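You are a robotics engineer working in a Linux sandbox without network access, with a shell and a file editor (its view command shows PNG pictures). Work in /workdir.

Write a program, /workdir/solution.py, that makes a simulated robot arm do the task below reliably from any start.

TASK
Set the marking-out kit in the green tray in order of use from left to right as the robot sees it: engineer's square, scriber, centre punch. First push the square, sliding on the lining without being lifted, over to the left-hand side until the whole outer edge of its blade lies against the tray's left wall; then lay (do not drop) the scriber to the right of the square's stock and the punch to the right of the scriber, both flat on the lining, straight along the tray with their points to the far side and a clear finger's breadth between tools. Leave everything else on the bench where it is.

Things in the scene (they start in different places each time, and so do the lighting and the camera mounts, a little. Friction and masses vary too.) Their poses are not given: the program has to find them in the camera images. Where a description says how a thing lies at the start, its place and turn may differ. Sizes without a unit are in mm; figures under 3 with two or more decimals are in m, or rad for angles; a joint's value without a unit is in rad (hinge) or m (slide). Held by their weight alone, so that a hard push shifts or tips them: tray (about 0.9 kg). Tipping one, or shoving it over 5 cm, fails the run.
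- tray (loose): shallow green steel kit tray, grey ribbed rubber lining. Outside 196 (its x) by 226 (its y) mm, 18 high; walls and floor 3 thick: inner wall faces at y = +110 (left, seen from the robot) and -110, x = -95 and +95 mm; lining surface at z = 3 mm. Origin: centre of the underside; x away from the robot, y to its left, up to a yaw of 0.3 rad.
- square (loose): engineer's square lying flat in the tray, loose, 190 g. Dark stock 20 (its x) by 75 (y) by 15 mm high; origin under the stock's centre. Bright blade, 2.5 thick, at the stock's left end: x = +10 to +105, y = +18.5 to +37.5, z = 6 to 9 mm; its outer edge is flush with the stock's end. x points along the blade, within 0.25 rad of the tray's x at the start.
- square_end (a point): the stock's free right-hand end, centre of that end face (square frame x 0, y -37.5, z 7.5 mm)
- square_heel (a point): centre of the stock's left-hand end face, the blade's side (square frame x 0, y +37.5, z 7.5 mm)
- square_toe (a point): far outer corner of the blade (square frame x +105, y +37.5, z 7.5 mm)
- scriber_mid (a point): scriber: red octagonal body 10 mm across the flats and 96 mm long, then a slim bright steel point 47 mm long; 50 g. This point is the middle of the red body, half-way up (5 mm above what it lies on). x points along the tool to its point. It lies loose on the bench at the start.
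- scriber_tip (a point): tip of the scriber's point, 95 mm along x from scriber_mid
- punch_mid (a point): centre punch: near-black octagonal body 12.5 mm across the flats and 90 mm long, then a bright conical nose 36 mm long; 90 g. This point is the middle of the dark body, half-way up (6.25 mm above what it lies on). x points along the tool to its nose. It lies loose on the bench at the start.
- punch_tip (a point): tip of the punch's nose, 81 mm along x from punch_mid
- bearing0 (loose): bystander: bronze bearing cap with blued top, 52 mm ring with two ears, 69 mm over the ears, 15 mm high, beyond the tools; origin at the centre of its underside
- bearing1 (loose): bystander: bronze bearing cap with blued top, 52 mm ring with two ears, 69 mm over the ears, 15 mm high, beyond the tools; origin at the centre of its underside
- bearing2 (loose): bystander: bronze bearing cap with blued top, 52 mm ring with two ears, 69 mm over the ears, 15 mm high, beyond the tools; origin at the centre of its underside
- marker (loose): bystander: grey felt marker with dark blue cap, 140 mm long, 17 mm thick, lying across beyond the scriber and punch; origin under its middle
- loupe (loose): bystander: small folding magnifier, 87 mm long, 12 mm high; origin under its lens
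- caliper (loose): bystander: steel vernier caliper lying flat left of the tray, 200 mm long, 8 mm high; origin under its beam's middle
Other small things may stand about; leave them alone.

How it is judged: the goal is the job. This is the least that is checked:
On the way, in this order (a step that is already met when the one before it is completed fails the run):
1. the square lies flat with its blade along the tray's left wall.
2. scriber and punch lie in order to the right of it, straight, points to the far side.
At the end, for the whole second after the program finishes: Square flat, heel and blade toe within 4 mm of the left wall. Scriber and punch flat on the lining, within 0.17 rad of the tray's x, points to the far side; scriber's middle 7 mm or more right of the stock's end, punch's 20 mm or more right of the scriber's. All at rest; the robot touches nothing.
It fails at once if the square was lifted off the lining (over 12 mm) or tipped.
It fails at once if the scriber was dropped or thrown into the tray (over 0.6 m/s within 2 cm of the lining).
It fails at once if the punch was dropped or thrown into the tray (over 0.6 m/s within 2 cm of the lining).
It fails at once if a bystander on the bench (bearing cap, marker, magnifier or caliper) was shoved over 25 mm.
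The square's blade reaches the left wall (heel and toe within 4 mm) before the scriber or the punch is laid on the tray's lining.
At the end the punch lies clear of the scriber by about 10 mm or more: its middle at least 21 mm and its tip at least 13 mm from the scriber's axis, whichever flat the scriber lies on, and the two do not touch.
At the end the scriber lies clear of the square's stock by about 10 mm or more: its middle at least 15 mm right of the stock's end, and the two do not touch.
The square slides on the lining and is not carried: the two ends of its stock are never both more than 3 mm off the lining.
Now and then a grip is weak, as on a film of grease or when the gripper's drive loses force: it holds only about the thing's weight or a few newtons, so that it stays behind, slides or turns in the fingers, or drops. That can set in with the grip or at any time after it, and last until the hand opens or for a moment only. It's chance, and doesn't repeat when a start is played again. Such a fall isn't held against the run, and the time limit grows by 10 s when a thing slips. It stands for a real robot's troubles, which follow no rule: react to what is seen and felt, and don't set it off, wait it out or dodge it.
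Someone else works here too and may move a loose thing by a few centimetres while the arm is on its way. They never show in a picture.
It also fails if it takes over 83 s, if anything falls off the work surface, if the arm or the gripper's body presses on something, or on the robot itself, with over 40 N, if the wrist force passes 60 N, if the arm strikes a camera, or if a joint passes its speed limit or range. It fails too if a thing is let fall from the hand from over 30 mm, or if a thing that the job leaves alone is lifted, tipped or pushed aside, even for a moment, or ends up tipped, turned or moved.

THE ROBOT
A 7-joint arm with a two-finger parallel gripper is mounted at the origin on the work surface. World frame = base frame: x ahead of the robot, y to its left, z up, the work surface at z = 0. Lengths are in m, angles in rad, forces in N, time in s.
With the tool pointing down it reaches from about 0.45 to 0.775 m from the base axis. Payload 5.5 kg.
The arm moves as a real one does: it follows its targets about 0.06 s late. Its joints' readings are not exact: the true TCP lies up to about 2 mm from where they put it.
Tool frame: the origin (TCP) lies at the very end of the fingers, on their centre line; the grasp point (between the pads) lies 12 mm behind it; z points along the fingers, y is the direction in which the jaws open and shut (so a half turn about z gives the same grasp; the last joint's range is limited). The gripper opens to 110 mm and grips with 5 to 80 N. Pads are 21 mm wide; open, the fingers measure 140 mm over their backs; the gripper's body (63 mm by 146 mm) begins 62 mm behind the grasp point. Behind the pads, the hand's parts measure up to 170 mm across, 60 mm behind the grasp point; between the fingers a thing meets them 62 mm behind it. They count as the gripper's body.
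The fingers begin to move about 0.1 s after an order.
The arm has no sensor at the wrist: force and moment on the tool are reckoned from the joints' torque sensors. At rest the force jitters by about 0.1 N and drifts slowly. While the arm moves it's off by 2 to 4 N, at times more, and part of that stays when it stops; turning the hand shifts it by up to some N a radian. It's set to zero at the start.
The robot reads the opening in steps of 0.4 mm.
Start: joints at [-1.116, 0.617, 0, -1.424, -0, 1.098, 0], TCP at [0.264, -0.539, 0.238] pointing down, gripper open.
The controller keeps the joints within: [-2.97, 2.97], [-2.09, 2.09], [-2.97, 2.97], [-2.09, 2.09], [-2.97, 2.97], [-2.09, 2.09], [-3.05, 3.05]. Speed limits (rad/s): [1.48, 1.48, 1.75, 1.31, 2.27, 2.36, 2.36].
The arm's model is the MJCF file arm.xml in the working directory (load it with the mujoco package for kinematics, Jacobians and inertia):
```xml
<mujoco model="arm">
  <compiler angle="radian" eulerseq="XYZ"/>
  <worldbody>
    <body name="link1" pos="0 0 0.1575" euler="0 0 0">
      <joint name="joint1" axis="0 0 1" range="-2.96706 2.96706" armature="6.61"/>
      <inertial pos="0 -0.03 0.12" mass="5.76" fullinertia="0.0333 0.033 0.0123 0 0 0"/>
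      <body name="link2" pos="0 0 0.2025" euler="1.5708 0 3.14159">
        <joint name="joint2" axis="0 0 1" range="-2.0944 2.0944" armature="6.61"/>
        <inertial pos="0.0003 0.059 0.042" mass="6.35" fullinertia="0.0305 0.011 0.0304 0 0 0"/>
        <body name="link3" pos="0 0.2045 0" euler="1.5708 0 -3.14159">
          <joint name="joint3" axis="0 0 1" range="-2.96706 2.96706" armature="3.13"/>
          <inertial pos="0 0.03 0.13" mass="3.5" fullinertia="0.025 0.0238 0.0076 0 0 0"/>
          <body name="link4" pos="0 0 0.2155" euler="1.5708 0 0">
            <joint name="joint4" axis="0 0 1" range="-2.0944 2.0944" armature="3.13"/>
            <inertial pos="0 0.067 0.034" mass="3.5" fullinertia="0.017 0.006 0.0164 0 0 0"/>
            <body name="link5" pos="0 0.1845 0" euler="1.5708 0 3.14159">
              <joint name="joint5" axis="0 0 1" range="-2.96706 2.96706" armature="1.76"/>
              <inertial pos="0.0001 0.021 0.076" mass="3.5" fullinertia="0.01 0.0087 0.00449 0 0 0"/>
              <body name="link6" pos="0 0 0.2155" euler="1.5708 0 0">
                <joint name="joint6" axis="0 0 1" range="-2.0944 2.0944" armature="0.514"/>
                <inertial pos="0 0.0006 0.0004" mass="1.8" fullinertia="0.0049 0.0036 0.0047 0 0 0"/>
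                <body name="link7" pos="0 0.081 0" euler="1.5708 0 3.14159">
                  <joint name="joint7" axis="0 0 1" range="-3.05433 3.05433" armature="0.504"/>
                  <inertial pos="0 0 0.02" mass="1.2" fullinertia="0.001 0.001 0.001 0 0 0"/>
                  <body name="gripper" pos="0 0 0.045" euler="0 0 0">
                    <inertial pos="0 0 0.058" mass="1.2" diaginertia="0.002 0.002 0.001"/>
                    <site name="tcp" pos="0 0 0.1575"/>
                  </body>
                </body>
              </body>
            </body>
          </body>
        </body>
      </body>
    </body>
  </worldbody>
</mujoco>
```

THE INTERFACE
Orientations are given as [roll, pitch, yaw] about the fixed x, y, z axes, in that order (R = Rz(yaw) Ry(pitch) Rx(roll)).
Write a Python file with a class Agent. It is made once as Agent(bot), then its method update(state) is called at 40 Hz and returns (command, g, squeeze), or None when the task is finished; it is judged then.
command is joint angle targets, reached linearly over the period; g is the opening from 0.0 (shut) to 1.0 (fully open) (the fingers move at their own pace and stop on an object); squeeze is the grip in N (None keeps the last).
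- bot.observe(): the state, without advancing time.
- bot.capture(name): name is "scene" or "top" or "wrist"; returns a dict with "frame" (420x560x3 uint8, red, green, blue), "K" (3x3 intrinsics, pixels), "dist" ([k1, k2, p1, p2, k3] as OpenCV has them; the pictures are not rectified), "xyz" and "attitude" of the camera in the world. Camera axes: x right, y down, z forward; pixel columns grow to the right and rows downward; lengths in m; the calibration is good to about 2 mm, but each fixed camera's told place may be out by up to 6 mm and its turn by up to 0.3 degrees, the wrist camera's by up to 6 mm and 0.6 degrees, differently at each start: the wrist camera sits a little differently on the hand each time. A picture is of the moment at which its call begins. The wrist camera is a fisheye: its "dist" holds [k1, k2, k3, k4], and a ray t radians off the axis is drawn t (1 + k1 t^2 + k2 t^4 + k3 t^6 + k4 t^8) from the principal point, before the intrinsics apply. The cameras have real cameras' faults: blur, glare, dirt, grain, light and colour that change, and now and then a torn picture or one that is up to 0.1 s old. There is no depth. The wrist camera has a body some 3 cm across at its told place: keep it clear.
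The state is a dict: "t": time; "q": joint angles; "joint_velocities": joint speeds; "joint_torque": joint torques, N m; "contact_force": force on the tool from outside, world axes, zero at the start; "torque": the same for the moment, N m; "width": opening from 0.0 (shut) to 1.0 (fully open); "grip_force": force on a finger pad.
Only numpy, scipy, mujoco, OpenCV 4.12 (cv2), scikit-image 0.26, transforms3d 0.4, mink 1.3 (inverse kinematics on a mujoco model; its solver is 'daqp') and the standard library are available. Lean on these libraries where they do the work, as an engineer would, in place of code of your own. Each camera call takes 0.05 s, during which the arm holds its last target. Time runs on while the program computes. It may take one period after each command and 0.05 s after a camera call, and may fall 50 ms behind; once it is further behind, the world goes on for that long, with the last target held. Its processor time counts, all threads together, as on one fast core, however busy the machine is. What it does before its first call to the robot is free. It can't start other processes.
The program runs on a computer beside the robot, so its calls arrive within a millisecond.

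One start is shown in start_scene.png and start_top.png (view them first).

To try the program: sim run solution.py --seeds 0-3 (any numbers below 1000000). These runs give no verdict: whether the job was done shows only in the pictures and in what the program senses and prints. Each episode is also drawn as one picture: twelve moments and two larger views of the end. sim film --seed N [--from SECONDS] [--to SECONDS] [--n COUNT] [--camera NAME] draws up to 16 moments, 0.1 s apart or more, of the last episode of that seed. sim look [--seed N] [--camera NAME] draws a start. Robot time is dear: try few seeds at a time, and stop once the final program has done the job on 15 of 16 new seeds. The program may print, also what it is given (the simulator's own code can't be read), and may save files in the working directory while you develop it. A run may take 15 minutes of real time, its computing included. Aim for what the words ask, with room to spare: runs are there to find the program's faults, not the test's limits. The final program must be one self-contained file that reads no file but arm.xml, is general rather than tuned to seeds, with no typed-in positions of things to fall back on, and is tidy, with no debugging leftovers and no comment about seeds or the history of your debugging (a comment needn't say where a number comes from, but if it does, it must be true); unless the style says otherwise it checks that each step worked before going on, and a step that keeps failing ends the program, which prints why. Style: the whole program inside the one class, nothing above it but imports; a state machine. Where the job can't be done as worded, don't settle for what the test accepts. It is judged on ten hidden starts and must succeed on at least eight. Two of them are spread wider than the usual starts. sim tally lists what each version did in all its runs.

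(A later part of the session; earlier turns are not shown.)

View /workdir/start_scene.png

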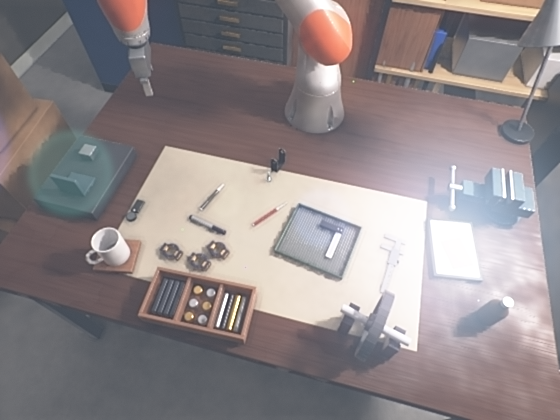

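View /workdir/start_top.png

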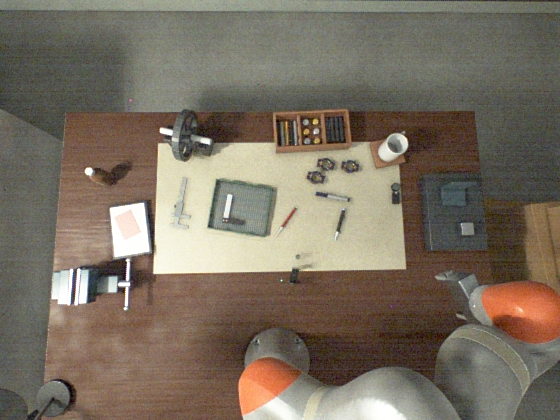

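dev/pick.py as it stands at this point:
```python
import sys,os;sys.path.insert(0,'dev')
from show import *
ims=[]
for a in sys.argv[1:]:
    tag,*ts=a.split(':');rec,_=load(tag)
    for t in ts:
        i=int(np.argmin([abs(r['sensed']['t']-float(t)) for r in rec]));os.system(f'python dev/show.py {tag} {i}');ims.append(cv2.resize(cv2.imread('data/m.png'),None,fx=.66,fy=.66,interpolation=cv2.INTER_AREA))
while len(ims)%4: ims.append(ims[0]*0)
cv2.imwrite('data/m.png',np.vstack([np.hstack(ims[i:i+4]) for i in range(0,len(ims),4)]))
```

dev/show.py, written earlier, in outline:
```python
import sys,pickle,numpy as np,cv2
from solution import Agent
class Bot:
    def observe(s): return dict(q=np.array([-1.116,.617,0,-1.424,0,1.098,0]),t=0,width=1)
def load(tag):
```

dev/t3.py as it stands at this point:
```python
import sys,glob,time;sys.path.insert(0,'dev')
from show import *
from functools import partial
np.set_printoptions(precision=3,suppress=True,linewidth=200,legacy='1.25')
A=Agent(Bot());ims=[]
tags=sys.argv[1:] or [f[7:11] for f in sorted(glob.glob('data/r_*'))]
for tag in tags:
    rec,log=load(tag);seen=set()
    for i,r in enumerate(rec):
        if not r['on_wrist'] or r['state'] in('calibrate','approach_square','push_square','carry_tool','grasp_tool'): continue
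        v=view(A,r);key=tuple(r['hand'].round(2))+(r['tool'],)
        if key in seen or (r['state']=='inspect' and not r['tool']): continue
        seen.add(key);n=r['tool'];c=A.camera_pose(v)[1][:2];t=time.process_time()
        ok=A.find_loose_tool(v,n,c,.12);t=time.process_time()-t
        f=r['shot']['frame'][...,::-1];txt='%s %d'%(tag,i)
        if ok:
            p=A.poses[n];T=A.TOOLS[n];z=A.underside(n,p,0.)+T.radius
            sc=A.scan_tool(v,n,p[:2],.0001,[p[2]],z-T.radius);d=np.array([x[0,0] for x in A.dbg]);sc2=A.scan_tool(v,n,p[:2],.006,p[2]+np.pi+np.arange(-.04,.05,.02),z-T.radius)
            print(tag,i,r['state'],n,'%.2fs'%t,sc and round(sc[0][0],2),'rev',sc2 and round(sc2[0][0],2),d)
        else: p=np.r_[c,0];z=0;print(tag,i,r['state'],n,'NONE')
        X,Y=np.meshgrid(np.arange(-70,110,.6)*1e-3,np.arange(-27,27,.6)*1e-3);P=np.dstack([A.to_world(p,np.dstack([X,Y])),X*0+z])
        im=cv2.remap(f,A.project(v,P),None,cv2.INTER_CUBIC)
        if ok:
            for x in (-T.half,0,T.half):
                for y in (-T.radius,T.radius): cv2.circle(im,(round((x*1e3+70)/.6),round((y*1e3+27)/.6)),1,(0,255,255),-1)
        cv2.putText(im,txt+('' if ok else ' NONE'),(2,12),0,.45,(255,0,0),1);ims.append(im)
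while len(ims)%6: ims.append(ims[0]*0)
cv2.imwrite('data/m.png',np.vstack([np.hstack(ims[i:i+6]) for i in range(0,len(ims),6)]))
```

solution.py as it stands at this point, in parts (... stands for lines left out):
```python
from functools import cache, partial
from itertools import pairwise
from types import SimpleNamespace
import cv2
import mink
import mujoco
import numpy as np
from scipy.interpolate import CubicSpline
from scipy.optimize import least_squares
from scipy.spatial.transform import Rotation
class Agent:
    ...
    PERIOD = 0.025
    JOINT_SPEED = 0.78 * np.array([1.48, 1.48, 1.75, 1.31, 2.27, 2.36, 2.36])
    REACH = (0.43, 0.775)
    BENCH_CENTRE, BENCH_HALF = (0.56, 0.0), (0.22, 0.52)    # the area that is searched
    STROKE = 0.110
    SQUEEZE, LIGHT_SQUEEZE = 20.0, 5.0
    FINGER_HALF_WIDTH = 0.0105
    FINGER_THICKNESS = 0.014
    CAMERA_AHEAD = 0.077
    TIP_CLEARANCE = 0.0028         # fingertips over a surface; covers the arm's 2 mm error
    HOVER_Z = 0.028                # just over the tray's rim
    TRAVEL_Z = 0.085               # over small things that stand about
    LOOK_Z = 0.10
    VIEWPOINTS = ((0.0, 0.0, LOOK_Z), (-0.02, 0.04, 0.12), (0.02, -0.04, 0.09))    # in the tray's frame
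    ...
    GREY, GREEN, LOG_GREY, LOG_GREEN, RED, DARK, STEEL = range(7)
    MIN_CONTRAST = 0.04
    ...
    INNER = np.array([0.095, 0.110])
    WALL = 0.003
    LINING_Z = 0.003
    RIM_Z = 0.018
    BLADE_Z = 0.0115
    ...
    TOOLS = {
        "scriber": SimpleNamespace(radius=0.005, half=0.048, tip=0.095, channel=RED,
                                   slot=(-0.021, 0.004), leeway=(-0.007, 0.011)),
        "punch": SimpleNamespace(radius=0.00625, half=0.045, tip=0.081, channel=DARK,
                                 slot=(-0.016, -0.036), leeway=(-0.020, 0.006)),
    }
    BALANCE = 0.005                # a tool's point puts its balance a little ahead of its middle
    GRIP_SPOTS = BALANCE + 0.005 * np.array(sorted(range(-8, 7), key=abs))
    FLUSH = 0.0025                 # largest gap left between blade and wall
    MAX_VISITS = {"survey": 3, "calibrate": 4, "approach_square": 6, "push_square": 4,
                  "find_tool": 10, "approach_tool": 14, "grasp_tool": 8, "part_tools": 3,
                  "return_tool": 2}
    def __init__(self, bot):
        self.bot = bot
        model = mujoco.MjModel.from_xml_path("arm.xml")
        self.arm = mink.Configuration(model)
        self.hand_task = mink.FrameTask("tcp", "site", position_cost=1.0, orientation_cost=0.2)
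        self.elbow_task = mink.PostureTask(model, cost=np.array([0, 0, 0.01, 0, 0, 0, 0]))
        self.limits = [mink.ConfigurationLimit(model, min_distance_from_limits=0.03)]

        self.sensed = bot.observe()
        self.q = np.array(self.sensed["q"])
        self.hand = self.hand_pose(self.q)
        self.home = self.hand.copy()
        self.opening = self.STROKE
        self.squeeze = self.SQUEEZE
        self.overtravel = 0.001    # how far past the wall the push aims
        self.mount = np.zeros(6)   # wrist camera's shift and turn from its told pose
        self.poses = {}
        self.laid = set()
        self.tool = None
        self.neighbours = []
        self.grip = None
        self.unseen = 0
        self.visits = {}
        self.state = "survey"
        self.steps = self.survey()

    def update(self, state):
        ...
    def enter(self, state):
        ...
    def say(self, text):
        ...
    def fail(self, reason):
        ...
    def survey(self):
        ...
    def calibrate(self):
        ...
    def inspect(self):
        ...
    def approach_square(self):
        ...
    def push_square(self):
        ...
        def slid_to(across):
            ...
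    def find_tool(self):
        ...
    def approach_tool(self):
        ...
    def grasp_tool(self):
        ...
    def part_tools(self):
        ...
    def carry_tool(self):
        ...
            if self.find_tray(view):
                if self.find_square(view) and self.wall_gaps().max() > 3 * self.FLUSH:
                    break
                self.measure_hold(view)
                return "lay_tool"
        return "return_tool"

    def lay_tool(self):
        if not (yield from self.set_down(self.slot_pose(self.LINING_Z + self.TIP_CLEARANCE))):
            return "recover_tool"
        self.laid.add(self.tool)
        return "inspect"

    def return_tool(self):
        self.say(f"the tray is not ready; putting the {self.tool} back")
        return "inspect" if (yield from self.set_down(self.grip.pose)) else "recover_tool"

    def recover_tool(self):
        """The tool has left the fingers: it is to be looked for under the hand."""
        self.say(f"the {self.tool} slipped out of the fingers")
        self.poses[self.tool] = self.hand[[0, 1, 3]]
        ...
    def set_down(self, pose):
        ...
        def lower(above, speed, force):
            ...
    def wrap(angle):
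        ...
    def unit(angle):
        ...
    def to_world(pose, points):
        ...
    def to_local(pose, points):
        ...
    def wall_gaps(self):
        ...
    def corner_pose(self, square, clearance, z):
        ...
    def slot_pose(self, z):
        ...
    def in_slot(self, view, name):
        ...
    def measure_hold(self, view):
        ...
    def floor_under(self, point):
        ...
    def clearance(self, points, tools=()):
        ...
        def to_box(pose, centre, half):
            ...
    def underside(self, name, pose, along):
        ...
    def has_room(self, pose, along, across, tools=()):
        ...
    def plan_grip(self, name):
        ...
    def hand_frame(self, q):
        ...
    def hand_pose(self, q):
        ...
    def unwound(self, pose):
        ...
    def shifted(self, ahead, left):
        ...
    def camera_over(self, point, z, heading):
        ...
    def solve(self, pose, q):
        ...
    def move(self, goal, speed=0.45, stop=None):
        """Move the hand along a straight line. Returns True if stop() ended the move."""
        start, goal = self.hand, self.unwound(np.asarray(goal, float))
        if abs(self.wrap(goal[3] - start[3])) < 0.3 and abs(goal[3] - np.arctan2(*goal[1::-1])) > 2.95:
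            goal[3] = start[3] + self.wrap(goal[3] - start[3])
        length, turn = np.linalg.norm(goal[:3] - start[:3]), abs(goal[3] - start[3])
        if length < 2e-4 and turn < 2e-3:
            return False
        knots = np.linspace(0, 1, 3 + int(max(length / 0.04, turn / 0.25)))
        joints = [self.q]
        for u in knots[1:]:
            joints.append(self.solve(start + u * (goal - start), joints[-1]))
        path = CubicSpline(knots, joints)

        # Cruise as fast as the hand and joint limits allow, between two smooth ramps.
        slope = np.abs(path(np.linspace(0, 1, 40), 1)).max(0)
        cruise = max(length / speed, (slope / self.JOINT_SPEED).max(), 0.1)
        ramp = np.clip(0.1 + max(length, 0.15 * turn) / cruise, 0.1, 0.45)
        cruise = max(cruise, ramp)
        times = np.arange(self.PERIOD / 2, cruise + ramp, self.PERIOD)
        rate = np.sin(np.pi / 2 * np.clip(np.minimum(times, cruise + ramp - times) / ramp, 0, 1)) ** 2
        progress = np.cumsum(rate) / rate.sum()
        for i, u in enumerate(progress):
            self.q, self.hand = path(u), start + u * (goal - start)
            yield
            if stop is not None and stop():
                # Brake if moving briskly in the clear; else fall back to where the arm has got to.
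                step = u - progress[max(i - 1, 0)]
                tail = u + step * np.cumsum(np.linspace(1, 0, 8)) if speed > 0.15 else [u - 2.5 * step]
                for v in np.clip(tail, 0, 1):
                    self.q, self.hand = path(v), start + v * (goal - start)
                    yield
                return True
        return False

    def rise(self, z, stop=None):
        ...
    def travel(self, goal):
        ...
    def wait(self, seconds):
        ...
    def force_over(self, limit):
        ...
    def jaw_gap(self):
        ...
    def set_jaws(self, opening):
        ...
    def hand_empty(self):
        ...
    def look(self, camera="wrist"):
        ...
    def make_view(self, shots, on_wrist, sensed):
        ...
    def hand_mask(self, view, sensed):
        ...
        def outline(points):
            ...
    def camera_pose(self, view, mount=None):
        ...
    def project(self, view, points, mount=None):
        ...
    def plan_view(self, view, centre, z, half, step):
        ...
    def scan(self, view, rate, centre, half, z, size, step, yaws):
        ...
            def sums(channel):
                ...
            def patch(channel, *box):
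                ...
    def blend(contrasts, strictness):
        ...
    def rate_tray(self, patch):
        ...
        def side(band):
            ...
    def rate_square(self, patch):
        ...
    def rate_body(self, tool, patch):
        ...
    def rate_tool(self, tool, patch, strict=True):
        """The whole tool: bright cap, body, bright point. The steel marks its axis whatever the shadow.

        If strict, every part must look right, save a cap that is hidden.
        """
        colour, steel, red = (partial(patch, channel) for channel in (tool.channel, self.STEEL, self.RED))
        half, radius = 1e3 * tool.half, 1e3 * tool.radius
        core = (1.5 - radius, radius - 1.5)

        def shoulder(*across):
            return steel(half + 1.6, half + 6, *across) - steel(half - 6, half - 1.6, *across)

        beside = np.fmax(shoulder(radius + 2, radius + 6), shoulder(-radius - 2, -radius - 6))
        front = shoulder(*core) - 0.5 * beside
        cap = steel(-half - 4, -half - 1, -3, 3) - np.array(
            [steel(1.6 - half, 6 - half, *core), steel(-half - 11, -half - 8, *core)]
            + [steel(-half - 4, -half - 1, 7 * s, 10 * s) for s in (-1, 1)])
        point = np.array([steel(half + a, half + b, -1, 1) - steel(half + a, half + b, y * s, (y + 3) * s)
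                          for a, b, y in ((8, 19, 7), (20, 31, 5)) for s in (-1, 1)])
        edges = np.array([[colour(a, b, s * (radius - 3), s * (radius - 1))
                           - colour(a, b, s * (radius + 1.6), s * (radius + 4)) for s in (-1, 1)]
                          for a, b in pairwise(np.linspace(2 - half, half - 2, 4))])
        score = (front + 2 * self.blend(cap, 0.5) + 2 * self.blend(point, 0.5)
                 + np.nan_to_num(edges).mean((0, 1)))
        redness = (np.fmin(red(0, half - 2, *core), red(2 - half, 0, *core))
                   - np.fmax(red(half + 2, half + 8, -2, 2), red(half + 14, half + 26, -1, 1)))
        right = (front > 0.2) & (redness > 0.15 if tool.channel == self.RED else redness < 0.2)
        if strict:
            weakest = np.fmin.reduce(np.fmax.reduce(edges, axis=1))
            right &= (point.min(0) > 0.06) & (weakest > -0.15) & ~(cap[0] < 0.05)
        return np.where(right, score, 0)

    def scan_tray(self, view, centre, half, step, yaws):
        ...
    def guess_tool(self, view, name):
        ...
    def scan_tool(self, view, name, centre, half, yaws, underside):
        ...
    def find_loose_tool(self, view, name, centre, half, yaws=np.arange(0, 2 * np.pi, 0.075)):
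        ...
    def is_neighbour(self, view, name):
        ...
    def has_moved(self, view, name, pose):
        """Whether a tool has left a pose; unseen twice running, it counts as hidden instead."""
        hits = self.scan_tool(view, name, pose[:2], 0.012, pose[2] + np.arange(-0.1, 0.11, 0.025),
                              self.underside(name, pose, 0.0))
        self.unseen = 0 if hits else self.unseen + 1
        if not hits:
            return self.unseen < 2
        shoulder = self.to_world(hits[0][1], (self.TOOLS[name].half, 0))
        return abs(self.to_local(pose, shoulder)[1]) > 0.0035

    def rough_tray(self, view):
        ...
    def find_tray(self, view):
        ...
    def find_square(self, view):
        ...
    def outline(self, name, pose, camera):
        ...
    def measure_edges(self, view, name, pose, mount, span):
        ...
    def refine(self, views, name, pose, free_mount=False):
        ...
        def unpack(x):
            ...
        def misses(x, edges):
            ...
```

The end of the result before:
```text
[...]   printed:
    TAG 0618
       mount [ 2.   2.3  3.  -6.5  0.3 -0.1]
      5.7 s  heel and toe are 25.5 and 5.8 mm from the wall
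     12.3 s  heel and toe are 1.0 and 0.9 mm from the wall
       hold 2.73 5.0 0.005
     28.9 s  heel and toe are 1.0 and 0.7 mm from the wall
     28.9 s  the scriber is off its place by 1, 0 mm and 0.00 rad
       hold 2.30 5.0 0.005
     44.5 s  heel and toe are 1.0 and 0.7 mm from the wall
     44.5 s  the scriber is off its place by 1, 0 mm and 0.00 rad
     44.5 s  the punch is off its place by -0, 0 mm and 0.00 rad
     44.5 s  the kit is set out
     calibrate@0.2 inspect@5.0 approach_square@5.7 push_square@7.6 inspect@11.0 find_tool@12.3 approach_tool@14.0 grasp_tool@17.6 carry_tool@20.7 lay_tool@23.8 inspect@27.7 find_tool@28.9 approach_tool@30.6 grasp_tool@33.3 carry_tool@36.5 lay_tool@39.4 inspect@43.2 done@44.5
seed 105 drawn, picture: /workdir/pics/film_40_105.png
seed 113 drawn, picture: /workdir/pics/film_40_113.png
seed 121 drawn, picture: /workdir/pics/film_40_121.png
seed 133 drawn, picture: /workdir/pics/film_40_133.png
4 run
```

```bash
cd /workdir; python - <<'E'
s=open('solution.py').read()
def rep(a,b):
    global s
    assert a in s,a
    s=s.replace(a,b)
rep('''        if abs(self.wrap(goal[3] - start[3])) < 0.3 and abs(goal[3] - np.arctan2(*goal[1::-1])) > 2.95:
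            goal[3] = start[3] + self.wrap(goal[3] - start[3])
''','''        short_way = self.wrap(goal[3] - start[3])
        if abs(short_way) < 0.3 and abs(goal[3] - np.arctan2(goal[1], goal[0])) > 2.95:
            goal[3] = start[3] + short_way      # a little past the half turn spares a whole one
''')
rep('''    def lay_tool(self):
''','''    def lay_tool(self):
        """Lay the tool in its place; "inspect" then checks how it lies."""
''')
rep('''    def return_tool(self):
''','''    def return_tool(self):
        """The tray is out of sight or the square is off the wall: put the tool back first."""
''')
rep("        self.unseen = 0\n        self.visits","        self.unseen = 0            # close looks in a row that showed no tool\n        self.visits")
open('solution.py','w').write(s)
E
cat solution.py dev/tail.py > dev/badguess.py; cat >> dev/badguess.py <<'E'
L=Agent
class Agent(L):
    def guess_tool(s,view,name):
        return None if name=='scriber' else np.array([.68,-.22,1.5])
E
sim run dev/badguess.py --seeds 108 | grep -v "heel\|hold"
```

```text
seed 108: ran (74.89 s, 4.57 s of it while the program computed)
  peaks (forces smoothed over 0.04 s; joint_speed as a share of its limit): {'wrist_N': 11.69, 'joint_speed': 0.78}; upsets: ['scriber was moved 27 mm at 0.8 s']
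  printed:
    TAG 7215
       mount [ 2.  -3.4 -4.7 -0.6  1.5  0.4]
     26.8 s  the scriber is off its place by 0, 0 mm and 0.00 rad
     46.9 s  the grip on the punch failed
     59.5 s  the grip on the punch failed
     73.4 s  giving up: the step approach_tool keeps failing
     calibrate@0.2 inspect@4.9 approach_square@5.7 push_square@7.5 inspect@11.2 find_tool@12.4 approach_tool@14.2 grasp_tool@15.8 carry_tool@19.1 lay_tool@21.9 inspect@25.5 find_tool@26.8 approach_tool@29.2 approach_tool@30.7 approach_tool@33.5 approach_tool@36.5 approach_tool@38.0 approach_tool@40.9 grasp_tool@43.7 find_tool@48.0 approach_tool@49.2 approach_tool@50.7 approach_tool@53.6 grasp_tool@56.4 find_tool@60.6 approach_tool@61.9 approach_tool@63.4 approach_tool@67.7 approach_tool@70.5 approach_tool@73.4
seed 108 drawn, picture: /workdir/pics/film_41_108.png
1 run
```

```bash
cd /workdir; python dev/pick.py 7215:29.2:30.7:33.5:36.5:38:43.7:45.6:49.2; cp data/m.png data/m1.png; sed -i 's/;d=np.array(\[x\[0,0\] for x in A.dbg\])/;d=""/' dev/t3.py;  python dev/t3.py 7215
```

View /workdir/data/m1.png

```text
7215 7 find_tool scriber 1.30s 3.68 rev [] 
7215 8 approach_tool scriber 1.40s 3.59 rev [] 
7215 11 inspect scriber 1.34s 4.62 rev [] 
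7215 12 find_tool punch 1.58s 3.06 rev 1.42 
7215 13 approach_tool punch 1.54s 2.21 rev 0.64 
7215 14 approach_tool punch 1.56s 4.12 rev 2.21 
7215 15 approach_tool punch 1.52s 2.21 rev [] 
7215 16 approach_tool punch 1.53s 2.27 rev 1.49 
7215 18 approach_tool punch 1.58s 2.4 rev 1.47 
7215 20 find_tool punch 1.53s 3.7 rev 2.16 
7215 21 approach_tool punch 1.54s 2.26 rev 0.68 
7215 23 approach_tool punch 1.50s 2.31 rev 1.41 
7215 28 approach_tool punch 1.52s 2.9 rev [] 
7215 29 approach_tool punch 1.56s 2.29 rev 0.56
```

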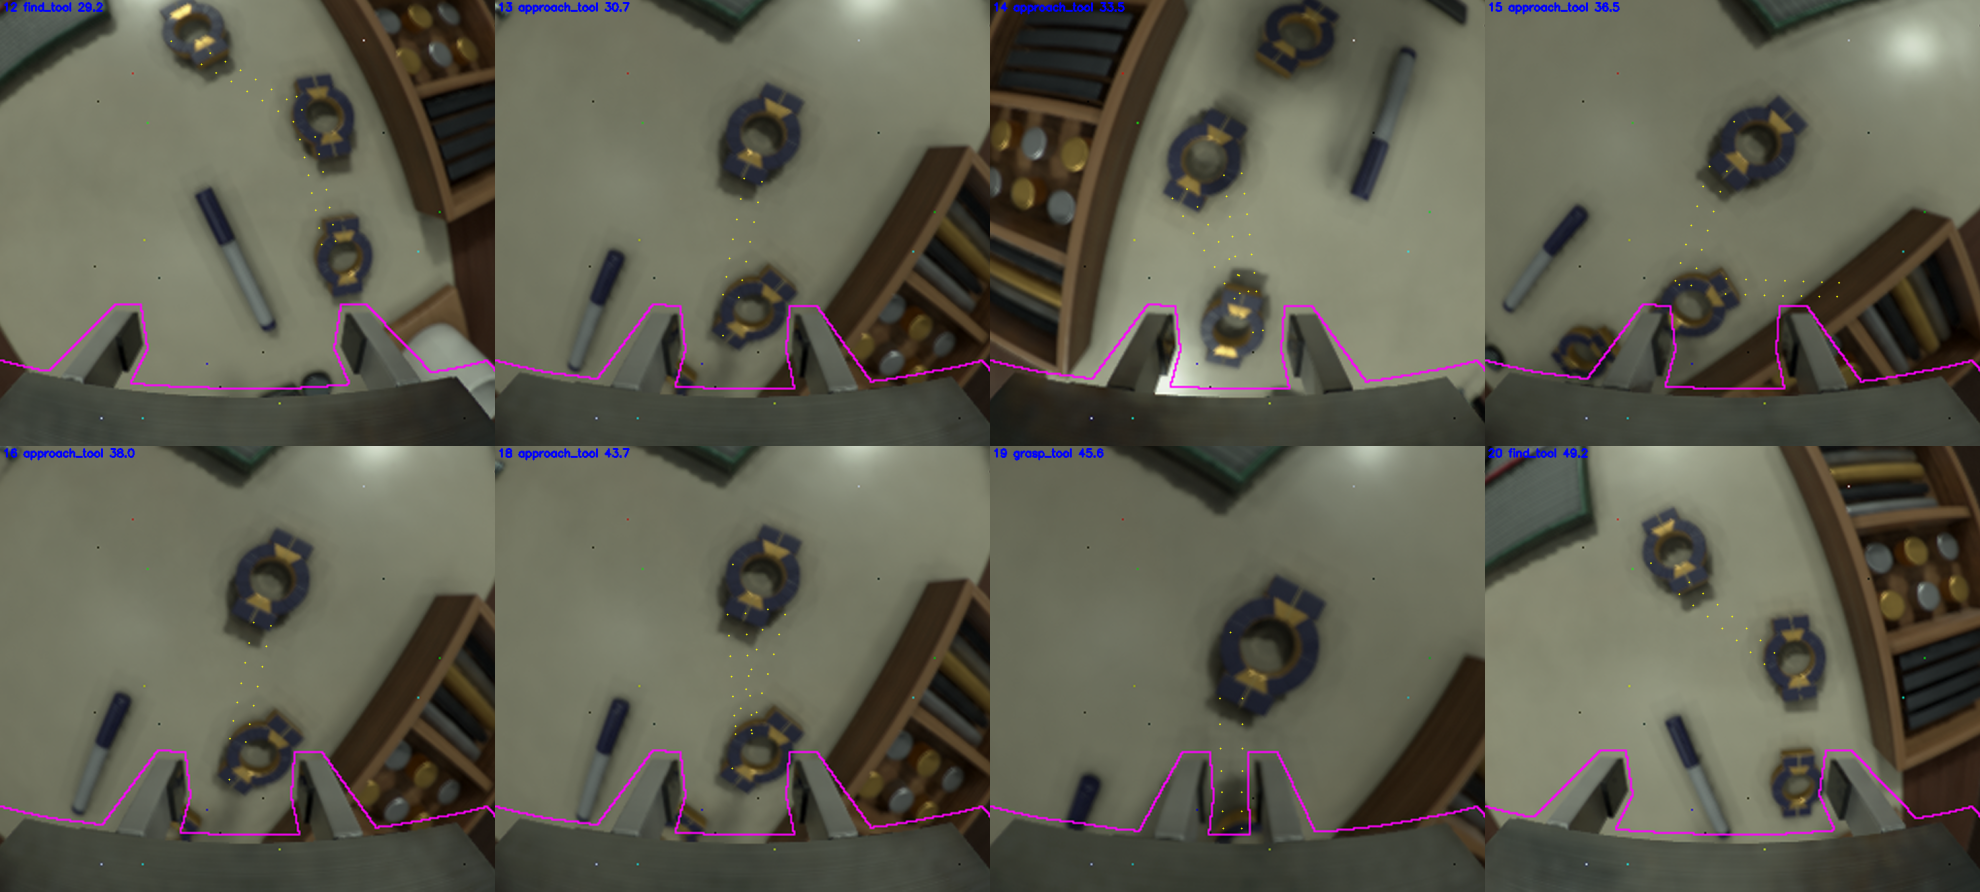

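```bash
cd /workdir; python - <<'E'
s=open('solution.py').read()
def rep(a,b):
    global s
    assert a in s,a
    s=s.replace(a,b)
rep('''        colour, steel, red = (partial(patch, channel) for channel in (tool.channel, self.STEEL, self.RED))
''','''        colour, steel, red, grey = (partial(patch, channel)
                                    for channel in (tool.channel, self.STEEL, self.RED, self.LOG_GREY))
''')
rep('''        core = (1.5 - radius, radius - 1.5)
''','''        core = (1.5 - radius, radius - 1.5)
        thirds = list(pairwise(np.linspace(2 - half, half - 2, 4)))
''')
rep('''                          for a, b in pairwise(np.linspace(2 - half, half - 2, 4))])''','''                          for a, b in thirds])''')
rep('''        right = (front > 0.2) & (redness > 0.15 if tool.channel == self.RED else redness < 0.2)
''','''        bright = grey(half + 2, half + 14, -2, 2)
        over_body = bright - np.fmax.reduce([grey(a, b, *core) for a, b in thirds])
        over_ground = bright - np.fmin(grey(half + 8, half + 30, 7, 13), grey(half + 8, half + 30, -7, -13))
        right = ((front > 0.2) & (over_body > 0.15) & (over_ground > -0.1)
                 & (redness > 0.15 if tool.channel == self.RED else redness < 0.2))
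''')
open('solution.py','w').write(s)
E
cat > dev/t8.py <<'E'
import sys,glob,time,types;sys.path.insert(0,'dev')
src=open('solution.py').read().replace("        return np.where(right, score, 0)","        self.dbg=(front,over_body,over_ground,cap.min(0),point.min(0),redness,np.fmin.reduce(np.fmax.reduce(edges,axis=1)))\n        return np.where(right, score, 0)")
m=types.ModuleType('solution');exec(src,m.__dict__);sys.modules['solution']=m
from show import *
from functools import partial
from multiprocessing import Pool
cv2.setNumThreads(1)
np.set_printoptions(precision=2,suppress=True,linewidth=200,legacy='1.25')
def job(tag):
    A=Agent(Bot());rec,log=load(tag);out=[];seen=set()
    for i,r in enumerate(rec):
        if r['state'] not in('find_tool','approach_tool','inspect') or 'square' not in r['poses']: continue
        key=tuple(r['hand'].round(2))+(r['tool'],)
        if key in seen: continue
        seen.add(key);v=view(A,r);c=A.camera_pose(v)[1][:2]
        for n in ('punch','scriber') if r['state']=='find_tool' else [r['tool'] or 'punch']:
            T=A.TOOLS[n];half=.2 if r['state']=='find_tool' else .1
            for _,ro in A.scan(v,partial(A.rate_tool,T,strict=False),c,half,T.radius,.08,.002,np.arange(0,2*np.pi,.075))[:5]:
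                z=A.underside(n,ro,0.)
                for sc,p in A.scan_tool(v,n,ro[:2],.01,ro[2]+np.arange(-.12,.121,.015),z):
                    A.scan_tool(v,n,p[:2],.0001,[p[2]],z);d=np.array([x[0,0] for x in A.dbg])
                    X,Y=np.meshgrid(np.arange(-70,110,1.2)*1e-3,np.arange(-24,24,1.2)*1e-3);P=np.dstack([A.to_world(p,np.dstack([X,Y])),X*0+z+T.radius])
                    out.append((n,float(sc),tag,i,d,cv2.remap(r['shot']['frame'][...,::-1],A.project(v,P),None,cv2.INTER_LINEAR)))
    return out
if __name__=='__main__':
    with Pool(4) as p: res=sum(p.map(job,[f[7:11] for f in sorted(glob.glob('data/r_*'))],1),[])
    res.sort(key=lambda x:(x[0],x[1]));pickle.dump(res,open('data/hits.pkl','wb'));ims=[]
    for k,x in enumerate(res):
        im=x[-1].copy();cv2.putText(im,'%d %s%.1f'%(k,x[0][0],x[1]),(0,9),0,.35,(0,255,255),1);ims.append(im)
    while len(ims)%12: ims.append(ims[0]*0)
    cv2.imwrite('data/m.png',np.vstack([np.hstack(ims[i:i+12]) for i in range(0,len(ims),12)]));print(len(res))
E
time python dev/t8.py
```

View /workdir/data/m.png

```text
431

real	3m43.921s
user	12m10.864s
sys	0m1.481s
```

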